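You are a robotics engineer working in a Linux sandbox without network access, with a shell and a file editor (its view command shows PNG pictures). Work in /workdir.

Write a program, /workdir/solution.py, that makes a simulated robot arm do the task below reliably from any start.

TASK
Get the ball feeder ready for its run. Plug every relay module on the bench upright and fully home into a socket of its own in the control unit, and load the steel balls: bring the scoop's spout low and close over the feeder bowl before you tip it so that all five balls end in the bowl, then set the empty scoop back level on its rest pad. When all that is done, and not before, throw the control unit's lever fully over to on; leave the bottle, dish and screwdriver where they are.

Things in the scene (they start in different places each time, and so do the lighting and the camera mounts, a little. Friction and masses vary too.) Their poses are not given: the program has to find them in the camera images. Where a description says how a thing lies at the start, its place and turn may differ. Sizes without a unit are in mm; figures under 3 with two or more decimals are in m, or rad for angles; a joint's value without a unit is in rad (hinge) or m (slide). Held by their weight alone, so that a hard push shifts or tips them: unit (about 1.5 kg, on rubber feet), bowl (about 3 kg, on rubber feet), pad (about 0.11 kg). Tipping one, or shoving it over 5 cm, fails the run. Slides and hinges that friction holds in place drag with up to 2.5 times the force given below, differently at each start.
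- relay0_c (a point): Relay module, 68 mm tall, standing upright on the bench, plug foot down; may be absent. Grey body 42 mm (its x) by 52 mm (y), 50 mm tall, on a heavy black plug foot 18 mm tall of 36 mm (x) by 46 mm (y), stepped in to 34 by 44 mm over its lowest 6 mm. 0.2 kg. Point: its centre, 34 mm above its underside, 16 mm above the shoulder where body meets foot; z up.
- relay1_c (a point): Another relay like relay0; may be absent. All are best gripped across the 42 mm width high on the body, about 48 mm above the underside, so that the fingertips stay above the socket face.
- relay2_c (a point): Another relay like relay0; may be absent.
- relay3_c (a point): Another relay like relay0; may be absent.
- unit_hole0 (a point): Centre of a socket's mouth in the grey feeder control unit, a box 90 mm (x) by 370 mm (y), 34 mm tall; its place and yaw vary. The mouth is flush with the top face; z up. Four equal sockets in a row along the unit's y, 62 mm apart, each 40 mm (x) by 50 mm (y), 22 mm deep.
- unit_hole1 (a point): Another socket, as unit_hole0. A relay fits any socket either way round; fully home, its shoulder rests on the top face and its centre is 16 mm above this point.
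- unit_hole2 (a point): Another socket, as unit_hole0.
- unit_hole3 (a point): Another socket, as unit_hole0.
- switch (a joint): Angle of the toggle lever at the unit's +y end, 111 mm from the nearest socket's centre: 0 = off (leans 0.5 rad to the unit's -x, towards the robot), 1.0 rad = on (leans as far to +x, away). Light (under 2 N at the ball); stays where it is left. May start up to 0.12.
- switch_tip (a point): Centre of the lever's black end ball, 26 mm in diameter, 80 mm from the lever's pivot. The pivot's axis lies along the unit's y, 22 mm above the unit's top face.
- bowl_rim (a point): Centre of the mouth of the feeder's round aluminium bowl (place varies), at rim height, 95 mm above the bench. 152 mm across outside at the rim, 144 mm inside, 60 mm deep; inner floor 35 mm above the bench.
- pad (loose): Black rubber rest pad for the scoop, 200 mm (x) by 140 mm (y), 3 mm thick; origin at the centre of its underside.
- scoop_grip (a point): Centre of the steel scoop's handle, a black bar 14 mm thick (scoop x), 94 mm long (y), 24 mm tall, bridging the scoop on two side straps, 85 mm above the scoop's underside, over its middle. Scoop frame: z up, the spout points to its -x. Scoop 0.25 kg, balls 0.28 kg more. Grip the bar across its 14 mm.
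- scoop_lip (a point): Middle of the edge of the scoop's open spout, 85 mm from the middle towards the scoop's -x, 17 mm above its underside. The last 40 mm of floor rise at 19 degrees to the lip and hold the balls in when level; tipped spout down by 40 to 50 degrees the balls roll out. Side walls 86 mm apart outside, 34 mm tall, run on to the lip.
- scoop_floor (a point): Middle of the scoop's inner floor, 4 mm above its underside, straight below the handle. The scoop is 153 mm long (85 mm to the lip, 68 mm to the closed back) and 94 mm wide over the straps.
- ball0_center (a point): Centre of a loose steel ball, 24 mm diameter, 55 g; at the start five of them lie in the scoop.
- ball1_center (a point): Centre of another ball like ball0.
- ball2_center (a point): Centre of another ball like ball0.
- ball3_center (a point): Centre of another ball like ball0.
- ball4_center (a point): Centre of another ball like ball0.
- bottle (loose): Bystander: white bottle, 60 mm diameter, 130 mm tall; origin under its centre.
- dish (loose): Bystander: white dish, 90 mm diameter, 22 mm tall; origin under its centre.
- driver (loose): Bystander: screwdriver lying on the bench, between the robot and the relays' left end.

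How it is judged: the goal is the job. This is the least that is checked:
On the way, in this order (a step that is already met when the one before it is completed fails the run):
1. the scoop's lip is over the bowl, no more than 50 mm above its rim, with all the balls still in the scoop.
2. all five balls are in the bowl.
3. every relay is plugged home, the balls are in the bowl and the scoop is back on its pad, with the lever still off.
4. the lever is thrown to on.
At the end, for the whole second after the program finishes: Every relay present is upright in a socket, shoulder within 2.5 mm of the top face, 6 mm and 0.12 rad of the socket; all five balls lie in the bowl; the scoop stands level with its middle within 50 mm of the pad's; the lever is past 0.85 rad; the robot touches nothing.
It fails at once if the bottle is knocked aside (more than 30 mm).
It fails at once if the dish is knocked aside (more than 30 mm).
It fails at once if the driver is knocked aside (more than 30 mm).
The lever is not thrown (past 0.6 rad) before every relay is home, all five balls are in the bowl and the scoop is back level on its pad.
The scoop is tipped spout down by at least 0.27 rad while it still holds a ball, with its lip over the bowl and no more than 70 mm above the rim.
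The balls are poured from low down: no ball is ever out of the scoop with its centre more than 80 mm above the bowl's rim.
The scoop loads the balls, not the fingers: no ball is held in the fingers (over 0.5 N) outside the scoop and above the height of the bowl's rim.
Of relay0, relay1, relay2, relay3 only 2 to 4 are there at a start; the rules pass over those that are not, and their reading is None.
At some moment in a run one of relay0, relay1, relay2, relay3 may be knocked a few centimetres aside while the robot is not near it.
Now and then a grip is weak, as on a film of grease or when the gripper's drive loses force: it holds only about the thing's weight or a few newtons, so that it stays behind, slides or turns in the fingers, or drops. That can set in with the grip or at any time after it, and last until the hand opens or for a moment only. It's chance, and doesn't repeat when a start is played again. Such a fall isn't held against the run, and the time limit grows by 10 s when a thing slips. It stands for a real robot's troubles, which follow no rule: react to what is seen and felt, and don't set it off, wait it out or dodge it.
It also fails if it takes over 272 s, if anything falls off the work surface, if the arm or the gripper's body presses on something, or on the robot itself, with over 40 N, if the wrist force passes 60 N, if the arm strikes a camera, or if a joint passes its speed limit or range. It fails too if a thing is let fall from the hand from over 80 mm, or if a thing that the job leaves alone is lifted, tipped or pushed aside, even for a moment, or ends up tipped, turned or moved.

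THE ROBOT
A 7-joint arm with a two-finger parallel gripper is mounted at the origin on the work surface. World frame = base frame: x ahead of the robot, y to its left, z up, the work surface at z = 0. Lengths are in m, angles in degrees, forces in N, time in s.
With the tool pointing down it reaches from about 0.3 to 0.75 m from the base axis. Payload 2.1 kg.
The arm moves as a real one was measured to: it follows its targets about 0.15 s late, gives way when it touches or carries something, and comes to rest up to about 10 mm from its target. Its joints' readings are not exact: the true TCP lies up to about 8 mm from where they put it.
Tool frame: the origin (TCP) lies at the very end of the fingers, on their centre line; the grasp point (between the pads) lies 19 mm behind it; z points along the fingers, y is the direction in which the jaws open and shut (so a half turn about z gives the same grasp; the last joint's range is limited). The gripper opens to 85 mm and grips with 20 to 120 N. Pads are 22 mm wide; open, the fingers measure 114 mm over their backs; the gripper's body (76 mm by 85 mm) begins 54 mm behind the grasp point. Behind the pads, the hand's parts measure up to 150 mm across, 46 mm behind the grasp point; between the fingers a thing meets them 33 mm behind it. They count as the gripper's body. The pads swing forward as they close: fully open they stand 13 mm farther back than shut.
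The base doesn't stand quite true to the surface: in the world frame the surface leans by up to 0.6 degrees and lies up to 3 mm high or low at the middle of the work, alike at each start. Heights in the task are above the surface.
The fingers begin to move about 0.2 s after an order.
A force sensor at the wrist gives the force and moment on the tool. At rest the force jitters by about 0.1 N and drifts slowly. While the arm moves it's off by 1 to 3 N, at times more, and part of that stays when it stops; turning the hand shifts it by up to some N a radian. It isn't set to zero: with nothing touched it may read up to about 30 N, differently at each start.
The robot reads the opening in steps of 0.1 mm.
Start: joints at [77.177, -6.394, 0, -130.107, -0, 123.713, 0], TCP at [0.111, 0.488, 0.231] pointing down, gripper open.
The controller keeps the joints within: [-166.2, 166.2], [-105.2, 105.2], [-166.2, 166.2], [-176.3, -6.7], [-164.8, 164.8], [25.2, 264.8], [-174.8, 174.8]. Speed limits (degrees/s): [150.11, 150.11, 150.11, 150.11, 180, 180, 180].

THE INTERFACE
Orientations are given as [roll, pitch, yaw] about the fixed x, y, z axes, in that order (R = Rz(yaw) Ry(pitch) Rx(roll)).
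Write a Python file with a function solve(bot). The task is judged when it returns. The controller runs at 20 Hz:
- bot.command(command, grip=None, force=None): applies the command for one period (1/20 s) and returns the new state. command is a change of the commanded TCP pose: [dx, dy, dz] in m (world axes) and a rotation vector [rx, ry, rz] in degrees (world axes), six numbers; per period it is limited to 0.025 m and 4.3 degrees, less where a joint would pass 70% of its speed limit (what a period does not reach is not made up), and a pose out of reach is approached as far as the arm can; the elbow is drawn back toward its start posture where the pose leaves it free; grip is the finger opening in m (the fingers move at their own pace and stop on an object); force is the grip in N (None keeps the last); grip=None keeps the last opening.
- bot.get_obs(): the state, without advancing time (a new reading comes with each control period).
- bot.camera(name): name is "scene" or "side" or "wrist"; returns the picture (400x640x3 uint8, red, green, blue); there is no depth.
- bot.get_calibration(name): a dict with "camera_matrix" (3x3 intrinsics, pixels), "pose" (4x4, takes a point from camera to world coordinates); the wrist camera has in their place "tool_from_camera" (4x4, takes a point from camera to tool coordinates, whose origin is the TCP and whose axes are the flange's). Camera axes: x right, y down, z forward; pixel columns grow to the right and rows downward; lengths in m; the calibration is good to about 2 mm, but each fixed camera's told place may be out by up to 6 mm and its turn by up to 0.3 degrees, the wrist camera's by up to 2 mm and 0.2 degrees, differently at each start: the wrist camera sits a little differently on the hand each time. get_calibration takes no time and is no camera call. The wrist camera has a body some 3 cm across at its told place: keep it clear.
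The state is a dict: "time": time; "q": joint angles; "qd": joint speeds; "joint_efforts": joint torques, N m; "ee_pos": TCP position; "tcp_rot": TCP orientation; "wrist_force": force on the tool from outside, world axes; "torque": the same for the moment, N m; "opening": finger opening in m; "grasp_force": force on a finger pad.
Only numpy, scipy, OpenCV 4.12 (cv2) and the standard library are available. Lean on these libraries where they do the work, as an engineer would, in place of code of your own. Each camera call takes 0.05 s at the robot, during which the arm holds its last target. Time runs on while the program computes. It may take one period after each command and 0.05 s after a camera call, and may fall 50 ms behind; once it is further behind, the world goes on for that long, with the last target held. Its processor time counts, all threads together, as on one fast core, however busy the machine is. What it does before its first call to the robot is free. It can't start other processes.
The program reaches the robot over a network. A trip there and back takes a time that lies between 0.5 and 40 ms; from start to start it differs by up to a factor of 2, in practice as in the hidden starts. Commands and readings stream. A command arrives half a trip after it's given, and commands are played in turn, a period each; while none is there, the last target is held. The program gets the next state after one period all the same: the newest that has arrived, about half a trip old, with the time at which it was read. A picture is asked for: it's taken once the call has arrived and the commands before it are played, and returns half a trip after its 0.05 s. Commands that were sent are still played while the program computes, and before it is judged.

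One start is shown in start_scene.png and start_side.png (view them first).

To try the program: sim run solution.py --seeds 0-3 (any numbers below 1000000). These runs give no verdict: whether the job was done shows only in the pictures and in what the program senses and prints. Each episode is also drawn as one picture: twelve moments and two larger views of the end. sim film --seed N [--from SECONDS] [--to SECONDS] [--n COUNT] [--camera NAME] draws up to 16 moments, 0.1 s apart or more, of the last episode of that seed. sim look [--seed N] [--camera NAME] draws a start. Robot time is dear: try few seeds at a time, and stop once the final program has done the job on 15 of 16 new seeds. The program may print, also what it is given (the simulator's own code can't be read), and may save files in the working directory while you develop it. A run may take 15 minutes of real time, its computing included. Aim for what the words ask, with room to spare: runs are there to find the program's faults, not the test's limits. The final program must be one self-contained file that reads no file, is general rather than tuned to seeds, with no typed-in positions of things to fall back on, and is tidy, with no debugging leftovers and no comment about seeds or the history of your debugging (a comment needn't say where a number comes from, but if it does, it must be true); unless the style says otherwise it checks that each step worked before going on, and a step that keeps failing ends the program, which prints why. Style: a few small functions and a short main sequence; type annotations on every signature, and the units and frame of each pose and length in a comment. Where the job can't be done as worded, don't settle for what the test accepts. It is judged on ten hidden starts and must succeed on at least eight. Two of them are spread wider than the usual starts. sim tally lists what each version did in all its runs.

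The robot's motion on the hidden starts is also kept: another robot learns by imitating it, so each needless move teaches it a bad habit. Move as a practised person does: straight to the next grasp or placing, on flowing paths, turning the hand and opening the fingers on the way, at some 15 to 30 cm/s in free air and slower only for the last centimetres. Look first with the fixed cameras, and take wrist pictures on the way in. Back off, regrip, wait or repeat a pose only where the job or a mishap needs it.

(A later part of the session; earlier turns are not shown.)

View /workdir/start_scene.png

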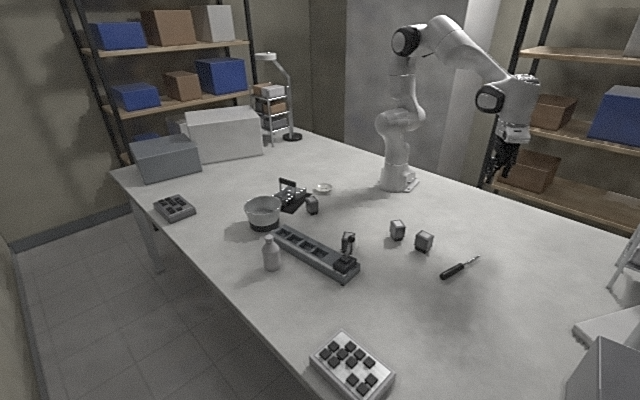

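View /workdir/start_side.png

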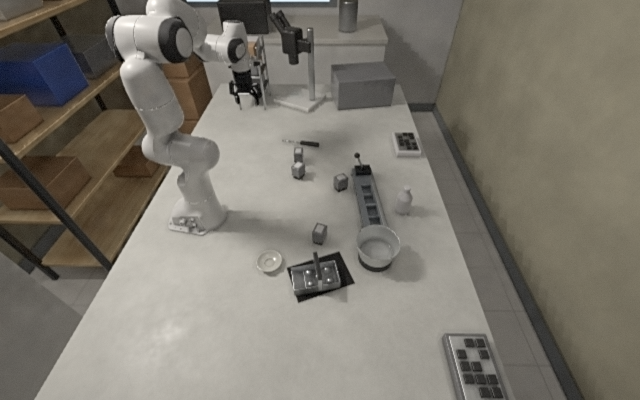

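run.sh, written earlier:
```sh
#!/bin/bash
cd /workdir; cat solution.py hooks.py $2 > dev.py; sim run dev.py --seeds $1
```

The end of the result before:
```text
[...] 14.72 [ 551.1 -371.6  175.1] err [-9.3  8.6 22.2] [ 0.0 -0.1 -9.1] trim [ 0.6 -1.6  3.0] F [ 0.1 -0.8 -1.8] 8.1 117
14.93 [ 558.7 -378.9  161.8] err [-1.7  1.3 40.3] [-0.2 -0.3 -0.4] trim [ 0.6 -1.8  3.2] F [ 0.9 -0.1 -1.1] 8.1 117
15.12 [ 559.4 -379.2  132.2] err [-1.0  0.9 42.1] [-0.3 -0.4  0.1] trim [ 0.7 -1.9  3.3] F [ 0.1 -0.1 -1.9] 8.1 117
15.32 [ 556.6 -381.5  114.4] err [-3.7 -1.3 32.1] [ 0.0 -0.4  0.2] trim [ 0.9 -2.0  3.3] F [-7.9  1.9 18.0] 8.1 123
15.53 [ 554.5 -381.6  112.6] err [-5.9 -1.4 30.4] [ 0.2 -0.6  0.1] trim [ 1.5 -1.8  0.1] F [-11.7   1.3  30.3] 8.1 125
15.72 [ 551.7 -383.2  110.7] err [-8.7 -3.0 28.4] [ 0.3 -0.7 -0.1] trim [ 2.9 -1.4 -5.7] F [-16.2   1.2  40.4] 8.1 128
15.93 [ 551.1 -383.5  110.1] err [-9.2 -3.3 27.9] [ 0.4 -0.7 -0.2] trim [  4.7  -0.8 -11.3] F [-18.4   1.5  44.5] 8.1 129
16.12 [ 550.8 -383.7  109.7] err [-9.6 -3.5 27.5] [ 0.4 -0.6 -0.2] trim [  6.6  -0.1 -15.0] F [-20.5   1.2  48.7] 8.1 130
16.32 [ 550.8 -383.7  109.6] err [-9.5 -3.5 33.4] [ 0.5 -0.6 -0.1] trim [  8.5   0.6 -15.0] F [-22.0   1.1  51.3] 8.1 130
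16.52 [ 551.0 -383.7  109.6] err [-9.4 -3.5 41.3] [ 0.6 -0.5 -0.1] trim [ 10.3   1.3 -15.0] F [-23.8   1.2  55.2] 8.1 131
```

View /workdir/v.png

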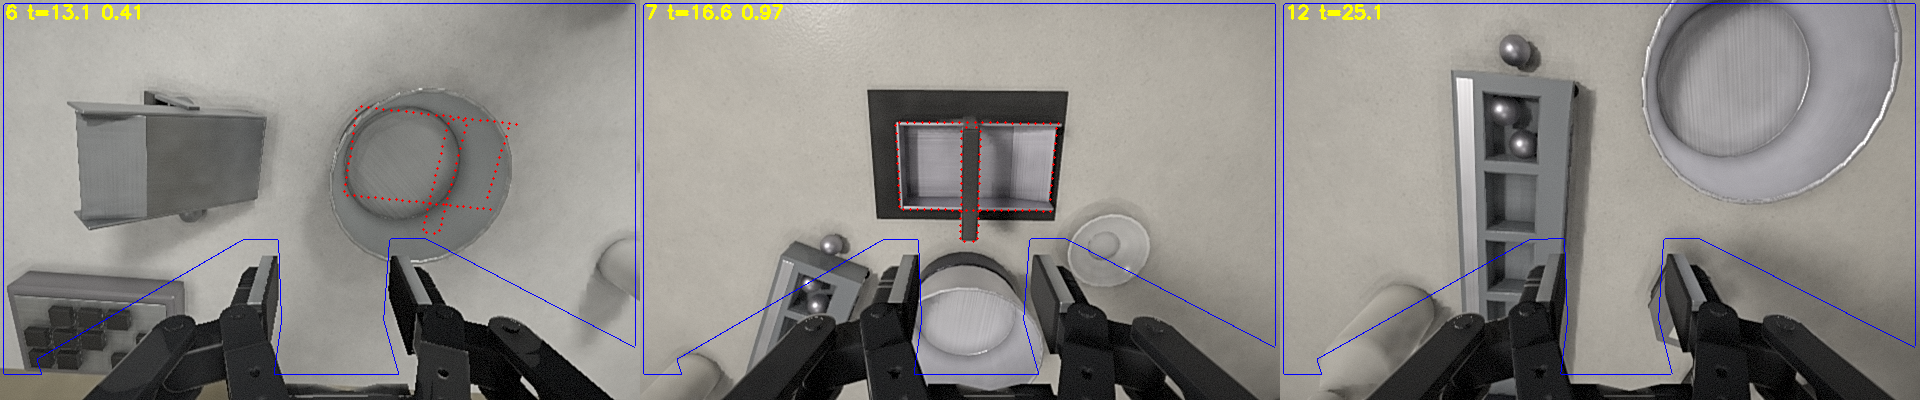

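```bash
cd /workdir; grep 'seed\|BOWL' log2.txt; grep -h BOWL log1.txt; cat > t8.py <<'E'
from show import *
import glob
np.set_printoptions(precision=3,suppress=True)
def starts():
    seen=[]
    for f in sorted(glob.glob('data/*.pkl')):
        d=pickle.load(open(f,'rb'))
        if 'side' in d: vs=[dict(pic=d[n][0],K=d[n][1]['camera_matrix'],cam=d[n][1]['pose'],tool=np.eye(4),clear=np.packbits(np.ones((400,640),bool))) for n in ('side','scene')]
        elif 'views' in d: vs=d['views'][:2]
        else: continue
        k=round(float(vs[0]['cam'][0,3]),6)
        if k not in seen: seen.append(k); yield f,vs
def peaks(V,M,yaws,r):
    g=S.Grid.about(S.BENCH,S.BENCH_HALF,.005); sc=S.both([S.edge_scores(v,M,g,yaws) for v in V]); o=[]
    for k in range(2):
        l,xy,s=g.best(sc); sc[:,g.near(xy,r)]=0; o.append((xy,round(s,2)))
    return o
if __name__=='__main__':
  for f,vs in starts():
    V=[view(v) for v in vs]; print(f[-12:],peaks(V,S.BOWL,[0],.03))
    if '23255085' in f: sheet([cv2.resize(v['pic'][100:330,200:480],None,fx=3,fy=3,interpolation=cv2.INTER_CUBIC) for v in vs],2)
E
python3 t8.py
```

View /workdir/v.png

```text
seed 23: ran (26.46 s, 1.35 s of it while the program computed)
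    4.42 locate BOWL [597.8 -94.5   2.6] y0.0 t0.0 s0.17 d[-22.  20.  -0.]
seed 24: ran (23.06 s, 1.15 s of it while the program computed)
    4.47 locate BOWL [ 553.9 -123.3    3.1] y0.0 t0.1 s0.66 d[14.  7.  0.]
seed 25: stopped at 16.56 s: the force at the wrist passed 60 N (16.56 s, 0.57 s of it while the program computed)
    3.82 locate BOWL [ 436.6 -182.     2.4] y-0.1 t0.1 s0.76 d[ 2. -7. -1.]
seed 26: ran (15.11 s, 1.4 s of it while the program computed)
    4.19 locate BOWL [ 658.4 -243.     0.3] y-0.0 t0.1 s0.29 d[ 8. -8. -3.]
seed 23 drawn, picture: /workdir/pics/film_45_23.png
seed 24 drawn, picture: /workdir/pics/film_45_24.png
seed 25 drawn, picture: /workdir/pics/film_45_25.png
seed 26 drawn, picture: /workdir/pics/film_45_26.png
    31.11 locate BOWL [ 543.7 -190.7    2. ] y-0.1 t0.1 s0.81 d[ 4. -6. -1.]
    16.61 locate BOWL [481.5 -73.6   2.9] y0.0 t0.1 s0.69 d[ 7. -4. -1.]
    22.09 locate BOWL [ 508.6 -147.     3.6] y0.0 t0.1 s0.70 d[ 4.  3. -1.]
    29.20 locate BOWL [ 459.4 -181.1    3.2] y0.2 t0.1 s0.80 d[  4. -11.  -2.]
    16.02 locate BOWL [ 599.2 -155.6    1.4] y0.0 t0.1 s0.60 d[ 4. -1. -0.]
    16.46 locate BOWL [ 502.2 -182.3    2.8] y0.2 t0.1 s0.74 d[ 2.  3. -1.]
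    24.12 locate BOWL [ 434.5 -171.     3.7] y-0.3 t0.4 s0.84 d[ 4.  4. -1.]
    26.82 locate BOWL [602.1 -71.9   2.4] y0.0 t0.0 s0.65 d[12. -2.  0.]
Traceback (most recent call last):
  File "/workdir/t8.py", line 19, in <module>
    for f,vs in starts():
                ~~~~~~^^
  File "/workdir/t8.py", line 8, in starts
    if 'side' in d: vs=[dict(pic=d[n][0],K=d[n][1]['camera_matrix'],cam=d[n][1]['pose'],tool=np.eye(4),clear=np.packbits(np.ones((400,640),bool))) for n in ('side','scene')]
       ^^^^^^^^^^^
ValueError: The truth value of an array with more than one element is ambiguous. Use a.any() or a.all()
```

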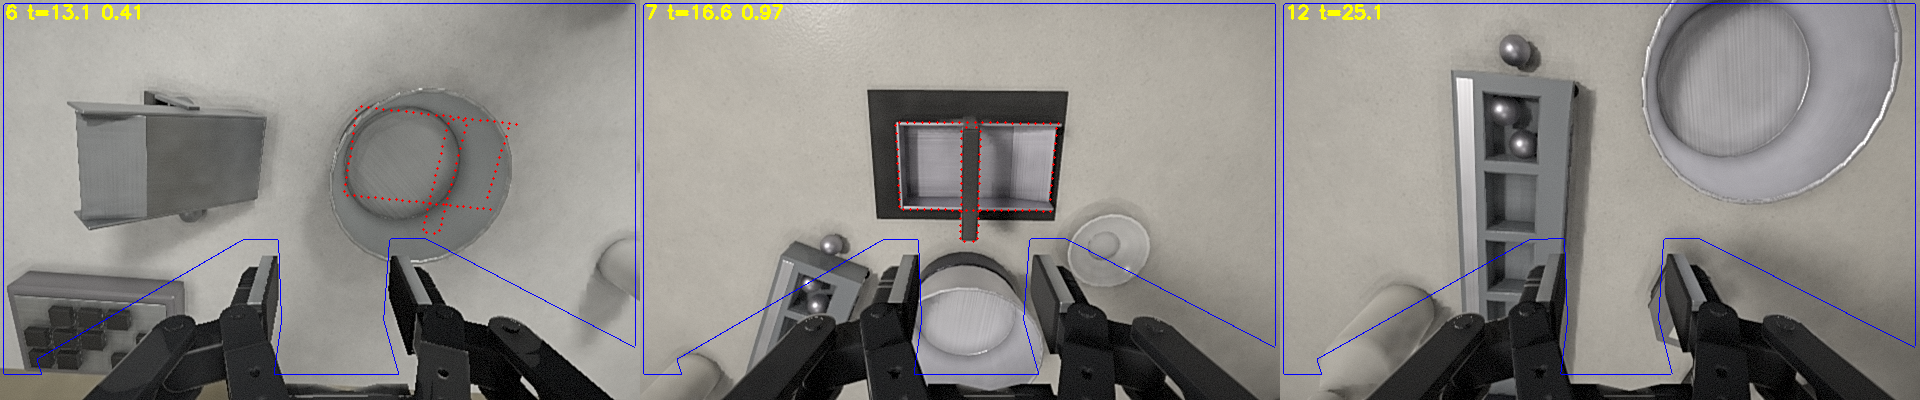

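```bash
cd /workdir; rm data/id.pkl; cat > t9.py <<'E'
from t8 import *
import solution as S
D=[(f,[view(v) for v in vs]) for f,vs in starts()]; print(len(D))
# base geometry from the first starts, where the rim fit is known to be right
tab={}
for f,V in D[:10]:
    xy=peaks(V,S.BOWL,[0],.03)[0][0]; g=S.Grid.about(xy,.008,.002)
    for z in (0,5,15,20,25,30,35):
        for r in range(48,68,2):
            m=S.circle(r,z,1,60); m=m[m[:,1]<-.02]; s=S.edge_scores(V[0],m,g,[0])[0,4,4]; tab[z,r]=tab.get((z,r),0)+s/10
for z in (0,5,15,20,25,30,35): print(z,np.array([tab[z,r] for r in range(48,68,2)]).round(2))
sheet([cv2.resize(v['pic'][130:330,220:470],None,fx=3,fy=3,interpolation=cv2.INTER_CUBIC) for v in load('23255085')['views'][:2]],2)
E
python3 t9.py
```

View /workdir/v.png

```text
26
0 [ 0.2  -0.07 -0.26 -0.46 -0.57 -0.6  -0.58 -0.51 -0.42 -0.33]
5 [ 0.47  0.3   0.09 -0.2  -0.44 -0.54 -0.6  -0.59 -0.53 -0.44]
15 [ 0.55  0.57  0.55  0.48  0.27  0.02 -0.28 -0.48 -0.57 -0.57]
20 [ 0.43  0.53  0.56  0.57  0.5   0.38  0.11 -0.21 -0.43 -0.52]
25 [ 0.25  0.39  0.48  0.55  0.57  0.53  0.4   0.15 -0.12 -0.34]
30 [ 0.09  0.21  0.32  0.45  0.53  0.56  0.52  0.39  0.19 -0.06]
35 [0.02 0.07 0.15 0.27 0.4  0.48 0.52 0.48 0.37 0.17]
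```

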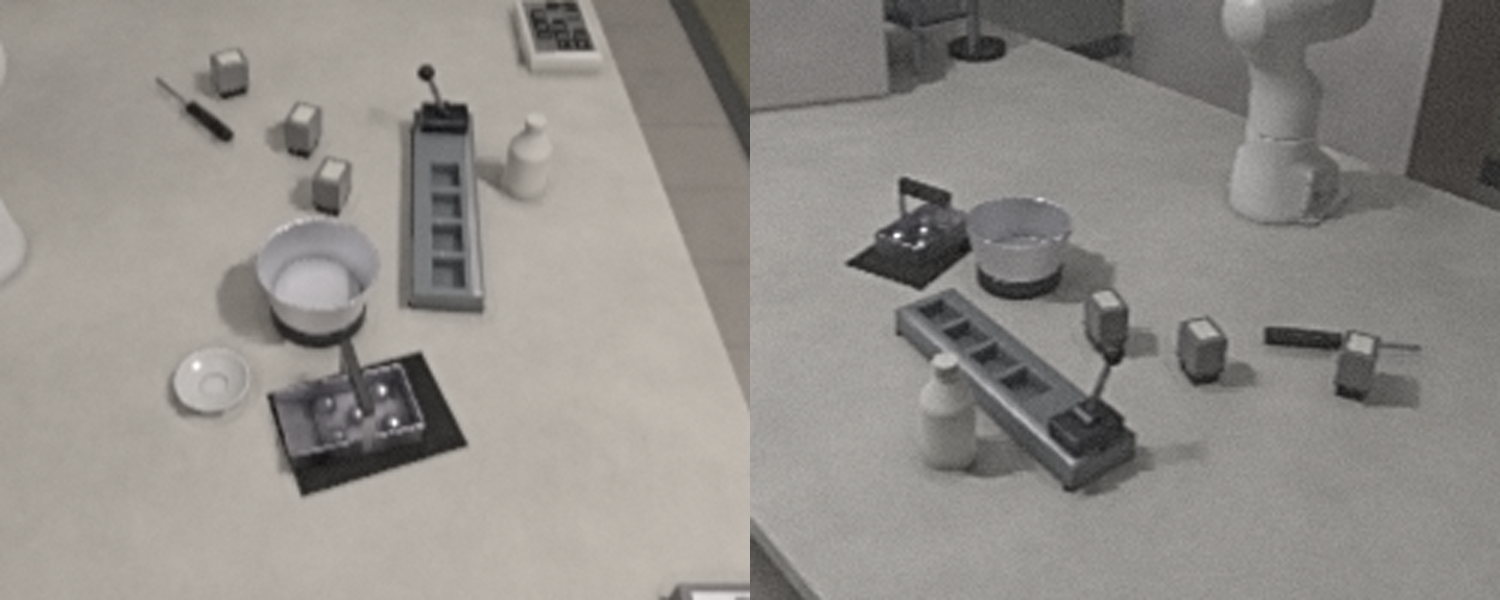

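```bash
cd /workdir; python3 - <<'E'
exec(open('ed.py').read())
rep("KNOB = circle","BOWL_BASE = np.vstack([circle(58, 3, -1, 80), circle(58, 28, 1, 80)])  # a black band\nKNOB = circle")
between("def find_fixture","def find_relays",'''def find_fixture(views: Sequence[View], models: Sequence[Array], yaws: Vector, name: str) -> Array:
    """Pose of a big thing anywhere on the bench, from the fixed cameras and an edge model for each."""
    grid = Grid.about(BENCH, BENCH_HALF, 0.005)
    layer, xy, score = grid.best(both([edge_scores(view, model, grid, yaws) for view, model in zip(views, models)]))
    if score < 0.25:
        raise Failure(f"cannot see the {name}")
    return pose((*xy, 0), yaws[layer])


def bowl_from_afar(view: View) -> Array:
    """Edge model of the bowl's rim and of the side of its base that faces a fixed camera."""
    towards = view.camera[:2, 3] - BENCH
    return np.vstack([BOWL[::2], BOWL_BASE[BOWL_BASE[:, :2] @ towards > 0.02 * np.linalg.norm(towards)]])


''')
rep("views, UNIT[::2], ","views, [UNIT[::2]] * 2, ")
rep("views, BOWL, [0.0]","views, [bowl_from_afar(view) for view in views], [0.0]")
rep("views, PAD, np","views, [PAD] * 2, np")
save()
E
cat > t10.py <<'E'
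from t8 import *
import solution as S
def pk(V,Ms,yaws,r):
    g=S.Grid.about(S.BENCH,S.BENCH_HALF,.005); sc=S.both([S.edge_scores(v,M,g,yaws) for v,M in zip(V,Ms)]); l,xy,s=g.best(sc); sc[:,g.near(xy,r)]=0
    return '%s %4d %.2f/%.2f'%(xy,np.degrees(yaws[l]),s,g.best(sc)[2])
class R:
    def __init__(s,V): s.V=V
    def look(s,n): return s.V[n=='scene']
ob=S.Grid.best
for f,vs in list(starts())[int(sys.argv[1]) if len(sys.argv)>1 else 0:]:
    V=[view(v) for v in vs]; sc=[]
    def b(g,s):
        r=ob(g,s)
        if g.cell==.003: sc.append(round(r[2],2))
        return r
    S.Grid.best=b; S.survey(R(V)); S.Grid.best=ob
    print(f[-12:-4],'B',pk(V,[S.bowl_from_afar(v) for v in V],[0],.03),'U',pk(V,[S.UNIT[::2]]*2,np.radians(np.arange(-36,37,2.4)),.03),'P',pk(V,[S.PAD]*2,np.radians(np.arange(-90,90,6)),.03),sc)
E
python3 t10.py
```

```text
20786140 B [ 0.63  -0.235]    0 0.54/0.24 U [0.57 0.15]   -4 0.33/0.27 P [ 0.485 -0.415]  -12 0.54/0.35 [0.68, 0.62, 0.59, 0.32, 0.22, 0.28]
21568734 B [ 0.43  -0.115]    0 0.60/0.33 U [0.675 0.085]    2 0.35/0.28 P [ 0.44  -0.295]  -12 0.59/0.39 [0.73, 0.71, 0.66, 0.62, 0.31, 0.26]
21571675 B [ 0.425 -0.145]    0 0.59/0.36 U [0.535 0.12 ]    9 0.36/0.29 P [ 0.395 -0.365]  -12 0.57/0.35 [0.67, 0.58, 0.32, 0.31, 0.3, 0.23]
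21591770 B [ 0.435 -0.205]    0 0.55/0.26 U [0.605 0.055]   -2 0.33/0.27 P [ 0.585 -0.335]   -6 0.63/0.34 [0.68, 0.68, 0.64, 0.29, 0.26, 0.3]
21621876 B [ 0.64  -0.145]    0 0.61/0.38 U [0.475 0.235]   -4 0.35/0.28 P [ 0.505 -0.355]   12 0.58/0.33 [0.64, 0.57, 0.56, 0.39, 0.26, 0.27]
21649651 B [ 0.42  -0.125]    0 0.65/0.33 U [0.65  0.135]    0 0.42/0.34 P [ 0.505 -0.315]   18 0.67/0.39 [0.6, 0.6, 0.6, 0.59, 0.25, 0.3]
21669179 B [ 0.64  -0.085]    0 0.54/0.29 U [0.525 0.175]    0 0.41/0.32 P [ 0.54 -0.4 ]   12 0.68/0.38 [0.68, 0.6, 0.25, 0.3, 0.28, 0.24]
22273362 B [ 0.405 -0.185]    0 0.59/0.24 U [0.605 0.09 ]   -2 0.37/0.28 P [ 0.6   -0.325]  -18 0.64/0.33 [0.67, 0.69, 0.63, 0.26, 0.27, 0.25]
22354868 B [ 0.55 -0.14]    0 0.57/0.35 U [0.62 0.17]    4 0.39/0.31 P [ 0.47  -0.295]    0 0.51/0.34 [0.6, 0.55, 0.28, 0.3, 0.22, 0.22]
22402403 B [ 0.515 -0.23 ]    0 0.54/0.31 U [0.68  0.095]    4 0.33/0.25 P [ 0.465 -0.44 ]  -29 0.51/0.41 [0.65, 0.57, 0.3, 0.31, 0.28, 0.34]
22469249 B [ 0.605 -0.17 ]    0 0.49/0.22 U [0.64 0.11]   -2 0.35/0.29 P [ 0.43 -0.35]    0 0.48/0.31 [0.63, 0.67, 0.28, 0.26, 0.22, 0.18]
22603725 B [ 0.575 -0.17 ]    0 0.52/0.31 U [0.655 0.115]    7 0.31/0.29 P [ 0.535 -0.35 ]  -12 0.56/0.33 [0.58, 0.55, 0.68, 0.28, 0.31, 0.21]
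22606186 B [ 0.415 -0.15 ]    0 0.63/0.29 U [0.645 0.115]   -2 0.35/0.27 P [ 0.47  -0.455]   -6 0.65/0.36 [0.6, 0.62, 0.57, 0.66, 0.37, 0.24]
22612402 B [ 0.49  -0.215]    0 0.58/0.27 U [0.635 0.05 ]   -4 0.33/0.26 P [ 0.455 -0.46 ]  -29 0.56/0.38 [0.65, 0.59, 0.33, 0.25, 0.26, 0.28]
22691508 B [ 0.63  -0.065]    0 0.60/0.34 U [0.57 0.22]   -2 0.35/0.29 P [ 0.47  -0.255]    0 0.52/0.35 [0.56, 0.61, 0.54, 0.52, 0.28, 0.31]
22844707 B [ 0.48  -0.075]    0 0.49/0.34 U [0.595 0.22 ]    0 0.37/0.31 P [ 0.505 -0.32 ]   18 0.59/0.45 [0.54, 0.59, 0.34, 0.31, 0.27, 0.27]
22859925 B [ 0.505 -0.15 ]    0 0.62/0.35 U [0.6  0.16]    0 0.38/0.31 P [ 0.555 -0.325]   12 0.58/0.43 [0.68, 0.68, 0.63, 0.4, 0.33, 0.27]
22908148 B [ 0.54  -0.185]    0 0.58/0.29 U [0.65 0.11]   -4 0.42/0.34 P [ 0.425 -0.415]   -6 0.57/0.36 [0.64, 0.74, 0.69, 0.69, 0.3, 0.23]
22908290 B [ 0.46  -0.175]    0 0.56/0.27 U [0.67  0.065]   -4 0.42/0.33 P [ 0.53 -0.35]   18 0.62/0.36 [0.71, 0.7, 0.7, 0.64, 0.3, 0.28]
22964259 B [ 0.595 -0.155]    0 0.57/0.30 U [0.52  0.145]   -2 0.38/0.29 P [ 0.585 -0.325]   24 0.56/0.32 [0.73, 0.7, 0.31, 0.26, 0.29, 0.25]
23040390 B [ 0.43  -0.175]    0 0.60/0.29 U [0.645 0.04 ]   -4 0.41/0.31 P [ 0.57 -0.33]   18 0.66/0.37 [0.73, 0.64, 0.75, 0.27, 0.3, 0.25]
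23089714 B [ 0.595 -0.07 ]    0 0.55/0.29 U [0.53  0.225]    4 0.32/0.26 P [ 0.41  -0.315]   -6 0.56/0.29 [0.62, 0.66, 0.66, 0.6, 0.36, 0.32]
23238145 B [ 0.43  -0.175]    0 0.57/0.32 U [0.575 0.11 ]    0 0.33/0.26 P [ 0.56 -0.37]   29 0.67/0.46 [0.68, 0.63, 0.35, 0.26, 0.27, 0.27]
23245383 B [ 0.65  -0.235]    0 0.55/0.37 U [0.55  0.215]    4 0.41/0.33 P [ 0.39 -0.39]  -24 0.62/0.37 [0.72, 0.69, 0.6, 0.55, 0.34, 0.33]
23255085 B [ 0.465 -0.1  ]    0 0.53/0.29 U [0.635 0.08 ]   -2 0.38/0.28 P [ 0.515 -0.265]   18 0.60/0.41 [0.69, 0.61, 0.59, 0.33, 0.27, 0.27]
23270816 B [ 0.545 -0.13 ]    0 0.62/0.41 U [0.62 0.2 ]    0 0.35/0.27 P [ 0.445 -0.315]    6 0.54/0.36 [0.65, 0.59, 0.62, 0.44, 0.32, 0.26]
```

```bash
cd /workdir && cat -n solution.py | sed -n 1,420p
```

```bash
cd /workdir && cat -n solution.py | sed -n 420,900p
```

```bash
cd /workdir && cat hooks.py run.sh t10.py t8.py inj_relay.py inj_scoop.py ed.py; sim tally
```

```text
     1	"""Get the ball feeder ready: plug the relays, pour the balls, throw the lever.
     2	
     3	Lengths are in m, angles in rad and forces in N unless marked otherwise.
     4	A "pose" is a 4x4 matrix from a thing's own frame to the world (robot base) frame.
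     5	A "hand" is the TCP's [x, y, z, roll, pitch, yaw] in the world frame, its angles not wrapped.
     6	"""
     7	from __future__ import annotations
     8	
     9	from collections import deque
    10	from dataclasses import dataclass
    11	from typing import Any, Callable, Sequence
    12	
    13	import cv2
    14	import numpy as np
    15	from scipy.ndimage import distance_transform_edt, map_coordinates, maximum_filter
    16	from scipy.spatial.transform import Rotation
    17	
    18	cv2.setNumThreads(1)
    19	Array = np.ndarray
    20	Vector = Sequence[float] | Array
    21	
    22	PERIOD = 0.05  # s, one control step
    23	FAST, CAREFUL, CREEP = 0.27, 0.16, 0.04  # m/s: free air, with the full scoop, into contact
    24	TURN_RATE = 1.3  # rad/s
    25	WRIST_RANGE = 2.9  # largest hand yaw from the arm's bearing that the last joint allows
    26	SQUEEZE, FULL_SQUEEZE = 60.0, 120.0  # the usual grip, and the grip once it is felt to slacken
    27	TRIES = 5
    28	
    29	# Heights above the bench.
    30	UNIT_TOP, RELAY_TOP, BOWL_RIM, PAD_TOP = 0.034, 0.068, 0.095, 0.003
    31	# Unit frame: origin under the middle of the box.
    32	SOCKET_Y = (0.041, -0.021, -0.083, -0.145)
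    33	SEATED_Z = 0.016  # underside of a relay that is fully home
    34	PIVOT = np.array([0.0, 0.152, 0.056])
    35	LEVER_ARM, KNOB_RADIUS = 0.080, 0.013
    36	# Relay and scoop frames: origin in the middle of the underside.
    37	RELAY_TCP_Z, RELAY_TCP_Z_MAX, SCOOP_TCP_Z = 0.034, 0.053, 0.061  # TCP height in the frame of the thing gripped
    38	RELAY_WIDTH, RELAY_LENGTH, HANDLE_WIDTH = 0.042, 0.052, 0.014
    39	LIP = np.array([-0.085, 0.0, 0.017])
    40	# The part of the bench that the arm can reach: world xy of its middle, half extents.
    41	BENCH, BENCH_HALF = np.array([0.5, 0.0]), (0.32, 0.64)
    42	
    43	
    44	class Failure(Exception):
    45	    """The job cannot be completed."""
    46	
    47	
    48	class Mishap(Exception):
    49	    """A step went wrong and is worth another try."""
    50	
    51	
    52	# ---------------------------------------------------------------- geometry
    53	
    54	def pose(position: Vector, yaw: float = 0.0) -> Array:
    55	    """Level pose at a position, turned by yaw about z."""
    56	    c, s = np.cos(yaw), np.sin(yaw)
    57	    return np.array([[c, -s, 0, position[0]], [s, c, 0, position[1]], [0, 0, 1, position[2]], [0, 0, 0, 1.0]])
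    58	
    59	
    60	def hand_pose(hand: Array) -> Array:
    61	    """Pose of the tool frame."""
    62	    result = pose(hand[:3])
    63	    result[:3, :3] = Rotation.from_euler("xyz", hand[3:]).as_matrix()
    64	    return result
    65	
    66	
    67	def hand_of(tool: Array) -> Array:
    68	    """Hand for a pose of the tool frame, its yaw within half a turn of the arm's bearing."""
    69	    roll, pitch, yaw = Rotation.from_matrix(tool[:3, :3]).as_euler("xyz")
    70	    return np.r_[tool[:3, 3], roll % (2 * np.pi), pitch, bearing(tool) + wrap(yaw - bearing(tool))]
    71	
    72	
    73	def turned(axes: str, *angles: float) -> Array:
    74	    """Pose that only turns, about the named fixed axes in turn."""
    75	    result = np.eye(4)
    76	    result[:3, :3] = Rotation.from_euler(axes, [angles]).as_matrix()[0]
    77	    return result
    78	
    79	
    80	def down(position: Vector, yaw: float) -> Array:
    81	    """Hand pointing straight down at a world position."""
    82	    return np.r_[position, np.pi, 0.0, yaw]
    83	
    84	
    85	def at_height(hand: Array, z: float) -> Array:
    86	    """The same hand at another world height."""
    87	    return np.r_[hand[:2], z, hand[3:]]
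    88	
    89	
    90	def apply(frame: Array, points: Vector) -> Array:
    91	    """Points of a frame in that frame's parent."""
    92	    return np.asarray(points) @ frame[:3, :3].T + frame[:3, 3]
    93	
    94	
    95	def yaw_of(frame: Array) -> float:
    96	    """Heading of a frame's x axis."""
    97	    return float(np.arctan2(frame[1, 0], frame[0, 0]))
    98	
    99	
   100	def bearing(frame: Array) -> float:
   101	    """Direction of a frame's origin as seen from the robot's base."""
   102	    return float(np.arctan2(frame[1, 3], frame[0, 3]))
   103	
   104	
   105	def distance(first: Array, second: Array) -> float:
   106	    """Level distance between the origins of two frames."""
   107	    return float(np.linalg.norm(first[:2, 3] - second[:2, 3]))
   108	
   109	
   110	def wrap(angle: Any) -> Any:
   111	    """Angle brought within half a turn of zero."""
   112	    return (angle + np.pi) % (2 * np.pi) - np.pi
   113	
   114	
   115	def handiest(tools: Sequence[Array], yaw: float) -> Array:
   116	    """Of equivalent tool poses, the hand within the wrist's range whose yaw is nearest the given one."""
   117	    hands = [hand_of(tool) for tool in tools if abs(wrap(yaw_of(tool) - bearing(tool))) < WRIST_RANGE]
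   118	    return min(hands, key=lambda hand: abs(hand[5] - yaw))
   119	
   120	
   121	def grip_hand(thing: Array, height: float, yaw: float) -> Array:
   122	    """Hand along a thing's -z, its TCP at a height in the thing's frame, its jaws along the thing's x."""
   123	    return handiest([thing @ hand_pose(down((0, 0, height), side * np.pi / 2)) for side in (1, -1)], yaw)
   124	
   125	
   126	def place_hand(goal: Array, held: Array, yaw: float) -> Array:
   127	    """Hand that brings a thing (held: its pose in the tool frame) to the goal pose, either way round."""
   128	    return handiest([goal @ pose((0, 0, 0), turn) @ np.linalg.inv(held) for turn in (0, np.pi)], yaw)
   129	
   130	
   131	# ---------------------------------------------------------------- models
   132	# An edge model has one row per sample of a level edge: x, y, z (m, the thing's frame), the heading
   133	# of the edge's normal, and +1 / -1 / 0 for brighter / darker / either on the side of that normal.
   134	# The builders take mm.
   135	
   136	def line(start: Vector, end: Vector, z: float, sign: int, step: float) -> Array:
   137	    """Straight edge, its normal to the left."""
   138	    run = np.subtract(end, start)
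   139	    count = max(2, round(np.linalg.norm(run) / step))
   140	    xy = start + np.outer((np.arange(count) + 0.5) / count, run)
   141	    return np.c_[xy / 1e3, np.tile([z / 1e3, np.arctan2(run[0], -run[1]), sign], (count, 1))]
   142	
   143	
   144	def rectangle(width: float, length: float, z: float, sign: int, step: float, y: float = 0.0) -> Array:
   145	    """Rectangle about (0, y), its normals inward."""
   146	    corners = np.array([(-1, -1), (1, -1), (1, 1), (-1, 1)]) * (width / 2, length / 2) + (0, y)
   147	    return np.vstack([line(corners[i - 1], corners[i], z, sign, step) for i in range(4)])
   148	
   149	
   150	def circle(radius: float, z: float, sign: int, count: int) -> Array:
   151	    """Circle about the z axis, its normals inward."""
   152	    angle = np.linspace(0, 2 * np.pi, count, endpoint=False)
   153	    return np.c_[np.c_[np.cos(angle), np.sin(angle)] * radius / 1e3,
   154	                 np.full(count, z / 1e3), angle + np.pi, np.full(count, sign)]
   155	
   156	
   157	def box(width: float, length: float, bottom: float, top: float) -> Array:
   158	    """Corners (m) of a box about the z axis."""
   159	    return np.array([(x * width / 2, y * length / 2, z) for x in (-1, 1) for y in (-1, 1) for z in (bottom, top)]) / 1e3
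   160	
   161	
   162	LABEL = rectangle(26, 34, 68, 1, 3)
   163	RELAY = np.vstack([LABEL, rectangle(41, 51, 68, 0, 10)])
   164	UNIT = np.vstack([rectangle(42, 52, 34, -1, 8, y * 1e3) for y in SOCKET_Y]
   165	                 + [line((45, -185), (45, 185), 34, -1, 8), line((-45, 185), (-45, -185), 34, -1, 8),
   166	                    line((29, -180), (29, 120), 34, 0, 10), line((-45, -185), (45, -185), 34, 0, 8),
   167	                    line((45, 185), (-45, 185), 34, -1, 8)])
   168	BOWL = np.vstack([circle(76, 95, 0, 48), circle(72, 95, 0, 48)])
   169	BOWL_BASE = np.vstack([circle(58, 3, -1, 80), circle(58, 28, 1, 80)])  # a black band
   170	KNOB = circle(13.5, 0, -1, 24)
   171	PAD = rectangle(200, 140, 3, -1, 12)
   172	SCOOP_ON_PAD = np.vstack([rectangle(14, 94, 97, 0, 6), line((-85, 43), (68, 43), 34, -1, 7),
   173	                          line((68, -43), (-85, -43), 34, -1, 7), line((68, 43), (68, -43), 34, -1, 7),
   174	                          line((-85, -40), (-85, 40), 17, -1, 7)])
   175	SCOOP = SCOOP_ON_PAD * (1, 1, 1, 1, 0)  # against any background
   176	# Parts of a relay from the foot up, with their log brightness against the bench.
   177	RELAY_PARTS = ((box(36, 46, 0, 18), -1.3), (box(42, 52, 18, 68), -0.65),
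   178	               (box(42, 52, 68, 68), -0.45), (box(26, 34, 68, 68), 0.05))
   179	
   180	
   181	def lying_relay(width: float, height: float) -> tuple[Array, Array]:
   182	    """Edge model and pose of a fallen relay (mm across and tall) in a level frame under its shoulder, foot to -y."""
   183	    model = np.vstack([rectangle(width - 1, 49, height, 0, 4, 25), line((width / 2 - 3, -18), (width / 2 - 3, 0), height - 3, -1, 3),
   184	                       line((3 - width / 2, 0), (3 - width / 2, -18), height - 3, -1, 3),
   185	                       line((4 - width / 2, -18), (width / 2 - 4, -18), height - 4, -1, 3)])
   186	    sag = turned("x", np.arctan2(4, 18))  # the heavy foot tips it until the foot's edge is down
   187	    model[:, :3] = apply(sag, model[:, :3])
   188	    return model, sag @ pose((0, -0.018, height / 2e3)) @ turned("zx", 0 if width < height else np.pi / 2, -np.pi / 2)
   189	
   190	
   191	LYING = (lying_relay(42, 52), lying_relay(52, 42))
   192	
   193	
   194	# ---------------------------------------------------------------- vision
   195	
   196	@dataclass
   197	class View:
   198	    """One picture with the camera that took it."""
   199	    image: Array  # log brightness
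   200	    matrix: Array  # intrinsics, pixels
   201	    camera: Array  # pose of the camera
   202	    clear: Array  # 1 where the hand does not hide the scene
   203	    tool: Array  # pose of the tool when it was taken
   204	
   205	    def project(self, points: Array) -> Array:
   206	        """Pixels (column, row) of world points."""
   207	        rays = (points - self.camera[:3, 3]) @ self.camera[:3, :3] @ self.matrix.T
   208	        return rays[..., :2] / np.maximum(rays[..., 2:], 1e-3)
   209	
   210	    def plan(self, corner: Array, shape: Vector, z: float, cell: float, layer: Array | None = None) -> Array:
   211	        """The picture laid on the level plane at z; rows run along world x from the corner, columns along y."""
   212	        grid = np.array([[0, cell, corner[0]], [cell, 0, corner[1]], [0, 0, z], [0, 0, 1]])
   213	        return cv2.warpPerspective(self.image if layer is None else layer,
   214	                                   self.matrix @ np.linalg.inv(self.camera)[:3] @ grid, (int(shape[1]), int(shape[0])),
   215	                                   flags=cv2.INTER_LINEAR | cv2.WARP_INVERSE_MAP, borderMode=cv2.BORDER_REPLICATE)
   216	
   217	    def hide(self, points: Array) -> None:
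   218	        """Leave out what lies behind the convex body with these world corners."""
   219	        cv2.fillConvexPoly(self.clear, cv2.convexHull(self.project(points).astype(np.int32)), 0)
   220	
   221	
   222	@dataclass
   223	class Grid:
   224	    """Level search grid in the world frame."""
   225	    corner: Array  # xy of cell (0, 0)
   226	    shape: Array  # cells along x and y
   227	    cell: float
   228	
   229	    @staticmethod
   230	    def about(centre: Vector, half: Any, cell: float) -> Grid:
   231	        """Grid that reaches half (one length, or one each for x and y) from the centre."""
   232	        count = np.rint(np.ones(2) * half / cell).astype(int)
   233	        return Grid(np.asarray(centre[:2]) - count * cell, 2 * count, cell)
   234	
   235	    def best(self, scores: Array) -> tuple[int, Array, float]:
   236	        """Layer, world xy and value of the highest score."""
   237	        layer, i, j = np.unravel_index(scores.argmax(), scores.shape)
   238	        return int(layer), self.corner + self.cell * np.array([i, j]), float(scores[layer, i, j])
   239	
   240	    def ranges(self, xy: Vector) -> Array:
   241	        """Distance of each cell from a world point."""
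   242	        i, j = np.ogrid[:self.shape[0], :self.shape[1]]
   243	        return np.hypot(self.corner[0] + i * self.cell - xy[0], self.corner[1] + j * self.cell - xy[1])
   244	
   245	    def near(self, xy: Vector, radius: float) -> Array:
   246	        """Mask of the cells within a radius of a world point."""
   247	        return self.ranges(xy) < radius
   248	
   249	
   250	def edge_scores(view: View, model: Array, grid: Grid, yaws: Vector, z: float = 0.0) -> Array:
   251	    """How well the model's edges show (up to 1), for each yaw and grid cell, its origin at height z."""
   252	    margin, bins = int(np.hypot(model[:, 0], model[:, 1]).max() / grid.cell) + 2, 24
   253	    scores = np.zeros((len(yaws), *grid.shape), np.float32)
   254	    levels = np.rint(model[:, 2] / 0.005)
   255	    for edges in (model[levels == level] for level in np.unique(levels)):
   256	        window = (grid.corner - margin * grid.cell, grid.shape + 2 * margin, z + edges[:, 2].mean(), grid.cell)
   257	        gx, gy = np.gradient(cv2.GaussianBlur(view.plan(*window), (0, 0), 0.6))
   258	        gain = view.plan(*window, view.clear) / (np.hypot(gx, gy) + 0.08)
   259	        angles = np.linspace(0, 2 * np.pi, bins, endpoint=False, dtype=np.float32)[:, None, None]
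   260	        signed = np.cos(angles) * (gx * gain) + np.sin(angles) * (gy * gain)
   261	        maps = (np.abs(signed), signed)
   262	        for score, yaw in zip(scores, yaws):
   263	            cells = np.rint(apply(pose((0, 0, 0), yaw), edges[:, :3])[:, :2] / grid.cell) + margin
   264	            heading = np.rint((edges[:, 3] + yaw + np.pi * (edges[:, 4] < 0)) / (2 * np.pi) * bins) % bins
   265	            for i, j, k, has_sign in np.c_[cells, heading, edges[:, 4] != 0].astype(int).tolist():
   266	                score += maps[has_sign][k, i:i + score.shape[0], j:j + score.shape[1]]
   267	    return scores / len(model)
   268	
   269	
   270	def relay_sprite(eye: Array, relay: Array, centre: Array, half: int, cell: float) -> Array:
   271	    """Log brightness of a relay seen from the eye, laid on the level plane through the centre point."""
   272	    size, fine = 2 * half + 1, 3
   273	    sprite = np.zeros((size * fine, size * fine), np.float32)
   274	    for corners, shade in RELAY_PARTS:
   275	        rays = apply(relay, corners) - eye
   276	        spots = eye - centre + rays * (centre[2] - eye[2]) / rays[:, 2:]
   277	        pixels = np.rint((spots[:, 1::-1] / cell + half + 0.5) * fine - 0.5).astype(np.int32)
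   278	        cv2.fillConvexPoly(sprite, cv2.convexHull(pixels), shade)
   279	    return cv2.resize(sprite, (size, size), interpolation=cv2.INTER_AREA)
   280	
   281	
   282	def relay_scores(view: View, grid: Grid, yaws: Vector) -> Array:
   283	    """Correlation of the picture with a drawn relay standing on the bench, for each yaw and grid cell."""
   284	    def detail(image: Array) -> Array:
   285	        return cv2.GaussianBlur(image, (0, 0), 0.6) - 0.8 * cv2.GaussianBlur(image, (0, 0), 0.010 / grid.cell)
   286	
   287	    half = int(0.1 / grid.cell)
   288	    centre = np.r_[grid.corner + grid.cell * grid.shape / 2, RELAY_TOP / 2]
   289	    sprites = [relay_sprite(view.camera[:3, 3], pose((*centre[:2], 0), yaw), centre, half, grid.cell) for yaw in yaws]
   290	    mask = cv2.dilate((np.min(sprites, axis=0) < -0.1).astype(np.uint8), np.ones((5, 5)))
   291	    j, i, columns, rows = cv2.boundingRect(mask)
   292	    mask = mask[i:i + rows, j:j + columns].astype(np.float32)
   293	    plan = detail(view.plan(grid.corner + (np.array([i, j]) - half) * grid.cell,
   294	                            grid.shape + (rows - 1, columns - 1), centre[2], grid.cell))
   295	    plan -= plan.mean()
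   296	    mean, square = (cv2.matchTemplate(p, mask, cv2.TM_CCORR) / mask.sum() for p in (plan, plan ** 2))
   297	    spread = np.sqrt((square - mean ** 2 + 0.05 ** 2) * mask.sum())
   298	    scores = []
   299	    for sprite in sprites:
   300	        sprite = detail(sprite)[i:i + rows, j:j + columns]
   301	        sprite = (sprite - sprite[mask > 0].mean()) * mask
   302	        scores.append(cv2.matchTemplate(plan, sprite / np.linalg.norm(sprite), cv2.TM_CCORR) / spread)
   303	    return np.array(scores)
   304	
   305	
   306	def both(scores: Sequence[Array]) -> Array:
   307	    """Joint score of the two fixed cameras; the second may disagree by two cells."""
   308	    return (scores[0] + maximum_filter(scores[1], (1, 5, 5))) / 2
   309	
   310	
   311	def refine(view: View, model: Array, guess: Array, sure: bool = True) -> tuple[Array, float]:
   312	    """Pose that lays the model on the picture's edges, and the share of the visible samples that found one.
   313	
   314	    The guess must be good to some 5 pixels; sure says that its height and lean are about right.
   315	    """
   316	    frame, drift = guess.copy(), np.zeros(6)
   317	    stiffness = 1 / np.array([0.02, 0.02, 0.004, 0.007, 0.007, 0.3] if sure else [0.03, 0.03, 0.03, 0.1, 0.1, 0.3]) ** 2
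   318	    normals = np.c_[np.cos(model[:, 3]), np.sin(model[:, 3]), np.zeros(len(model))]
   319	    share = 0.0
   320	    for reach in (7, 5, 3, 2, 2):  # pixels searched to either side of an edge
   321	        points, inward = apply(frame, model[:, :3]), normals @ frame[:3, :3].T
   322	        pixels = view.project(points)
   323	        across = (view.project(points + 1e-3 * np.cross(inward, frame[:3, 2])) - pixels)[:, ::-1] * (1, -1)
   324	        across *= (np.sign(np.sum(across * (view.project(points + 1e-3 * inward) - pixels), axis=1))
   325	                   / (np.linalg.norm(across, axis=1) + 1e-9))[:, None]
   326	        seen = map_coordinates(view.clear, pixels.T[::-1], order=0) > 0
   327	        if seen.sum() < 20:
   328	            return guess, 0.0
   329	        offsets = np.arange(-reach - 0.5, reach + 0.6, 0.25)
   330	        probes = pixels[:, None] + offsets[:, None] * across[:, None]
   331	        profile = map_coordinates(view.image, probes.transpose(2, 0, 1)[::-1], order=1, mode="nearest")
   332	        slope, offsets = profile[:, 4:] - profile[:, :-4], offsets[2:-2]
   333	        slope = np.where(model[:, 4:] == 0, np.abs(slope), model[:, 4:] * slope)
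   334	        peak = (slope * np.exp(-0.3 * (offsets / reach) ** 2)).argmax(axis=1)
   335	        miss, strength = offsets[peak], np.maximum(slope[np.arange(len(model)), peak], 0)
   336	        weight = seen * strength ** 2 / (strength ** 2 + 0.03 ** 2) / (1 + (3 * miss / reach) ** 2)
   337	        motions = [np.broadcast_to(e, points.shape) for e in np.eye(3)]
   338	        motions += [np.cross(e, points - frame[:3, 3]) for e in np.eye(3)]
   339	        jacobian = np.sum((view.project(points + 1e-4 * np.array(motions)) - pixels) * across, axis=2) / 1e-4
   340	        step = np.linalg.solve(jacobian * weight @ jacobian.T + np.diag(stiffness),
   341	                               jacobian @ (weight * miss) - stiffness * drift)
   342	        drift += step
   343	        frame[:3, :3] = Rotation.from_rotvec(step[3:]).as_matrix() @ frame[:3, :3]
   344	        frame[:3, 3] += step[:3]
   345	        share = float(np.mean(((strength > 0.025) & (np.abs(miss) < 1.3))[seen]))
   346	    return frame, share
   347	
   348	
   349	def locate(view: View, model: Array, guess: Array, reach: float, turn: float, sure: bool = True) -> tuple[Array, float]:
   350	    """Search a wrist picture within a reach and a turn of the guess, then refine."""
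   351	    grid, step = Grid.about(guess[:2, 3], reach, 0.002), 0.004 / np.hypot(model[:, 0], model[:, 1]).max()
   352	    yaws = yaw_of(guess) + step * np.arange(-round(turn / step), round(turn / step) + 1)
   353	    layer, xy, _ = grid.best(edge_scores(view, model, grid, yaws, guess[2, 3]))
   354	    return refine(view, model, pose((*xy, guess[2, 3]), yaws[layer]), sure)
   355	
   356	
   357	def locate_lying(view: View, unit: Array, guess: Array) -> tuple[Array, float]:
   358	    """Search a wrist picture around the guess for a relay on its side, on the bench or on the unit."""
   359	    grid, yaws = Grid.about(guess[:2, 3], 0.11, 0.002), np.radians(np.arange(0, 360, 6))
   360	    on_unit = np.any([grid.near(apply(unit, (0, y, 0)), 0.05) for y in np.linspace(-0.15, 0.1, 8)], axis=0)
   361	    fits = []
   362	    for model, stance in LYING:
   363	        for z, cells in ((unit[2, 3], ~on_unit), (unit[2, 3] + UNIT_TOP, on_unit)):
   364	            if cells.any():
   365	                layer, xy, score = grid.best(edge_scores(view, model, grid, yaws, z) * cells)
   366	                level, share = refine(view, model, pose((*xy, z), yaws[layer]))
   367	                fits.append((level @ stance, min(share, 2 * score)))
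   368	    return max(fits, key=lambda fit: fit[1])
   369	
   370	
   371	def locate_held(view: View, model: Array, held: Array) -> Array:
   372	    """Pose in the tool frame of the thing in the fingers, which may have slid down from the pose given."""
   373	    fits = []
   374	    for slide in (0.0, 0.005, -0.005, 0.010, 0.015, 0.020, 0.025):
   375	        thing, share = refine(view, model, view.tool @ held @ pose((0, 0, -slide)))
   376	        fits.append((share - 4 * abs(slide), np.linalg.inv(view.tool) @ thing))
   377	        if share > 0.85:
   378	            break
   379	    merit, found = max(fits, key=lambda fit: fit[0])
   380	    if merit < (0.55 if model is LABEL else 0.35):  # the scoop's thin walls show double edges
   381	        raise Mishap("the thing in the fingers has slipped out of place")
   382	    return found
   383	
   384	
   385	def count_balls(view: View, bowl: Array) -> int:
   386	    """Number of glints, one to a ball, on the floor of the bowl."""
   387	    grid = Grid.about(bowl[:2, 3], 0.07, 0.001)
   388	    plan = cv2.GaussianBlur(view.plan(grid.corner, grid.shape, bowl[2, 3] + 0.056, grid.cell), (0, 0), 1.0)
   389	    glint = plan - cv2.dilate(plan, cv2.circle(np.zeros((17, 17), np.uint8), (8, 8), 8, 1))
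   390	    return int(np.sum((glint == maximum_filter(glint, 21)) & (glint > 0.08) & grid.near(bowl[:2, 3], 0.06)))
   391	
   392	
   393	@dataclass
   394	class Scene:
   395	    """Latest poses of the things, each with its origin in the middle of its underside."""
   396	    unit: Array
   397	    bowl: Array
   398	    pad: Array
   399	    scoop: Array
   400	    overview: View  # the side camera's picture at the start
   401	    loose: list[Array]  # relays still to be plugged
   402	    filled: list[float]  # the y, in the unit's frame, of each socket with a relay in it
   403	    poured: bool = False
   404	    lever: Array | None = None  # the unit's pose as measured at the socket next to the lever
   405	
   406	    def seat(self, y: float) -> Array:
   407	        """Pose of a relay that is fully home in the socket at this y of the unit."""
   408	        return self.unit @ pose((0, y, SEATED_Z))
   409	
   410	    def relays(self) -> list[Array]:
   411	        """Poses of all relays that are not in the hand."""
   412	        return self.loose + [self.seat(y) for y in self.filled]
   413	
   414	    def knob(self, angle: float) -> Array:
   415	        """World position of the centre of the lever's knob at a lever angle."""
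   416	        unit = self.unit if self.lever is None else self.lever
   417	        return apply(unit, PIVOT + LEVER_ARM * np.array([np.sin(angle - 0.5), 0, np.cos(angle - 0.5)]))
   418	
   419	    def obstacles(self) -> Array:
   420	        """World points along the top edges of the things in the hand's way."""
```

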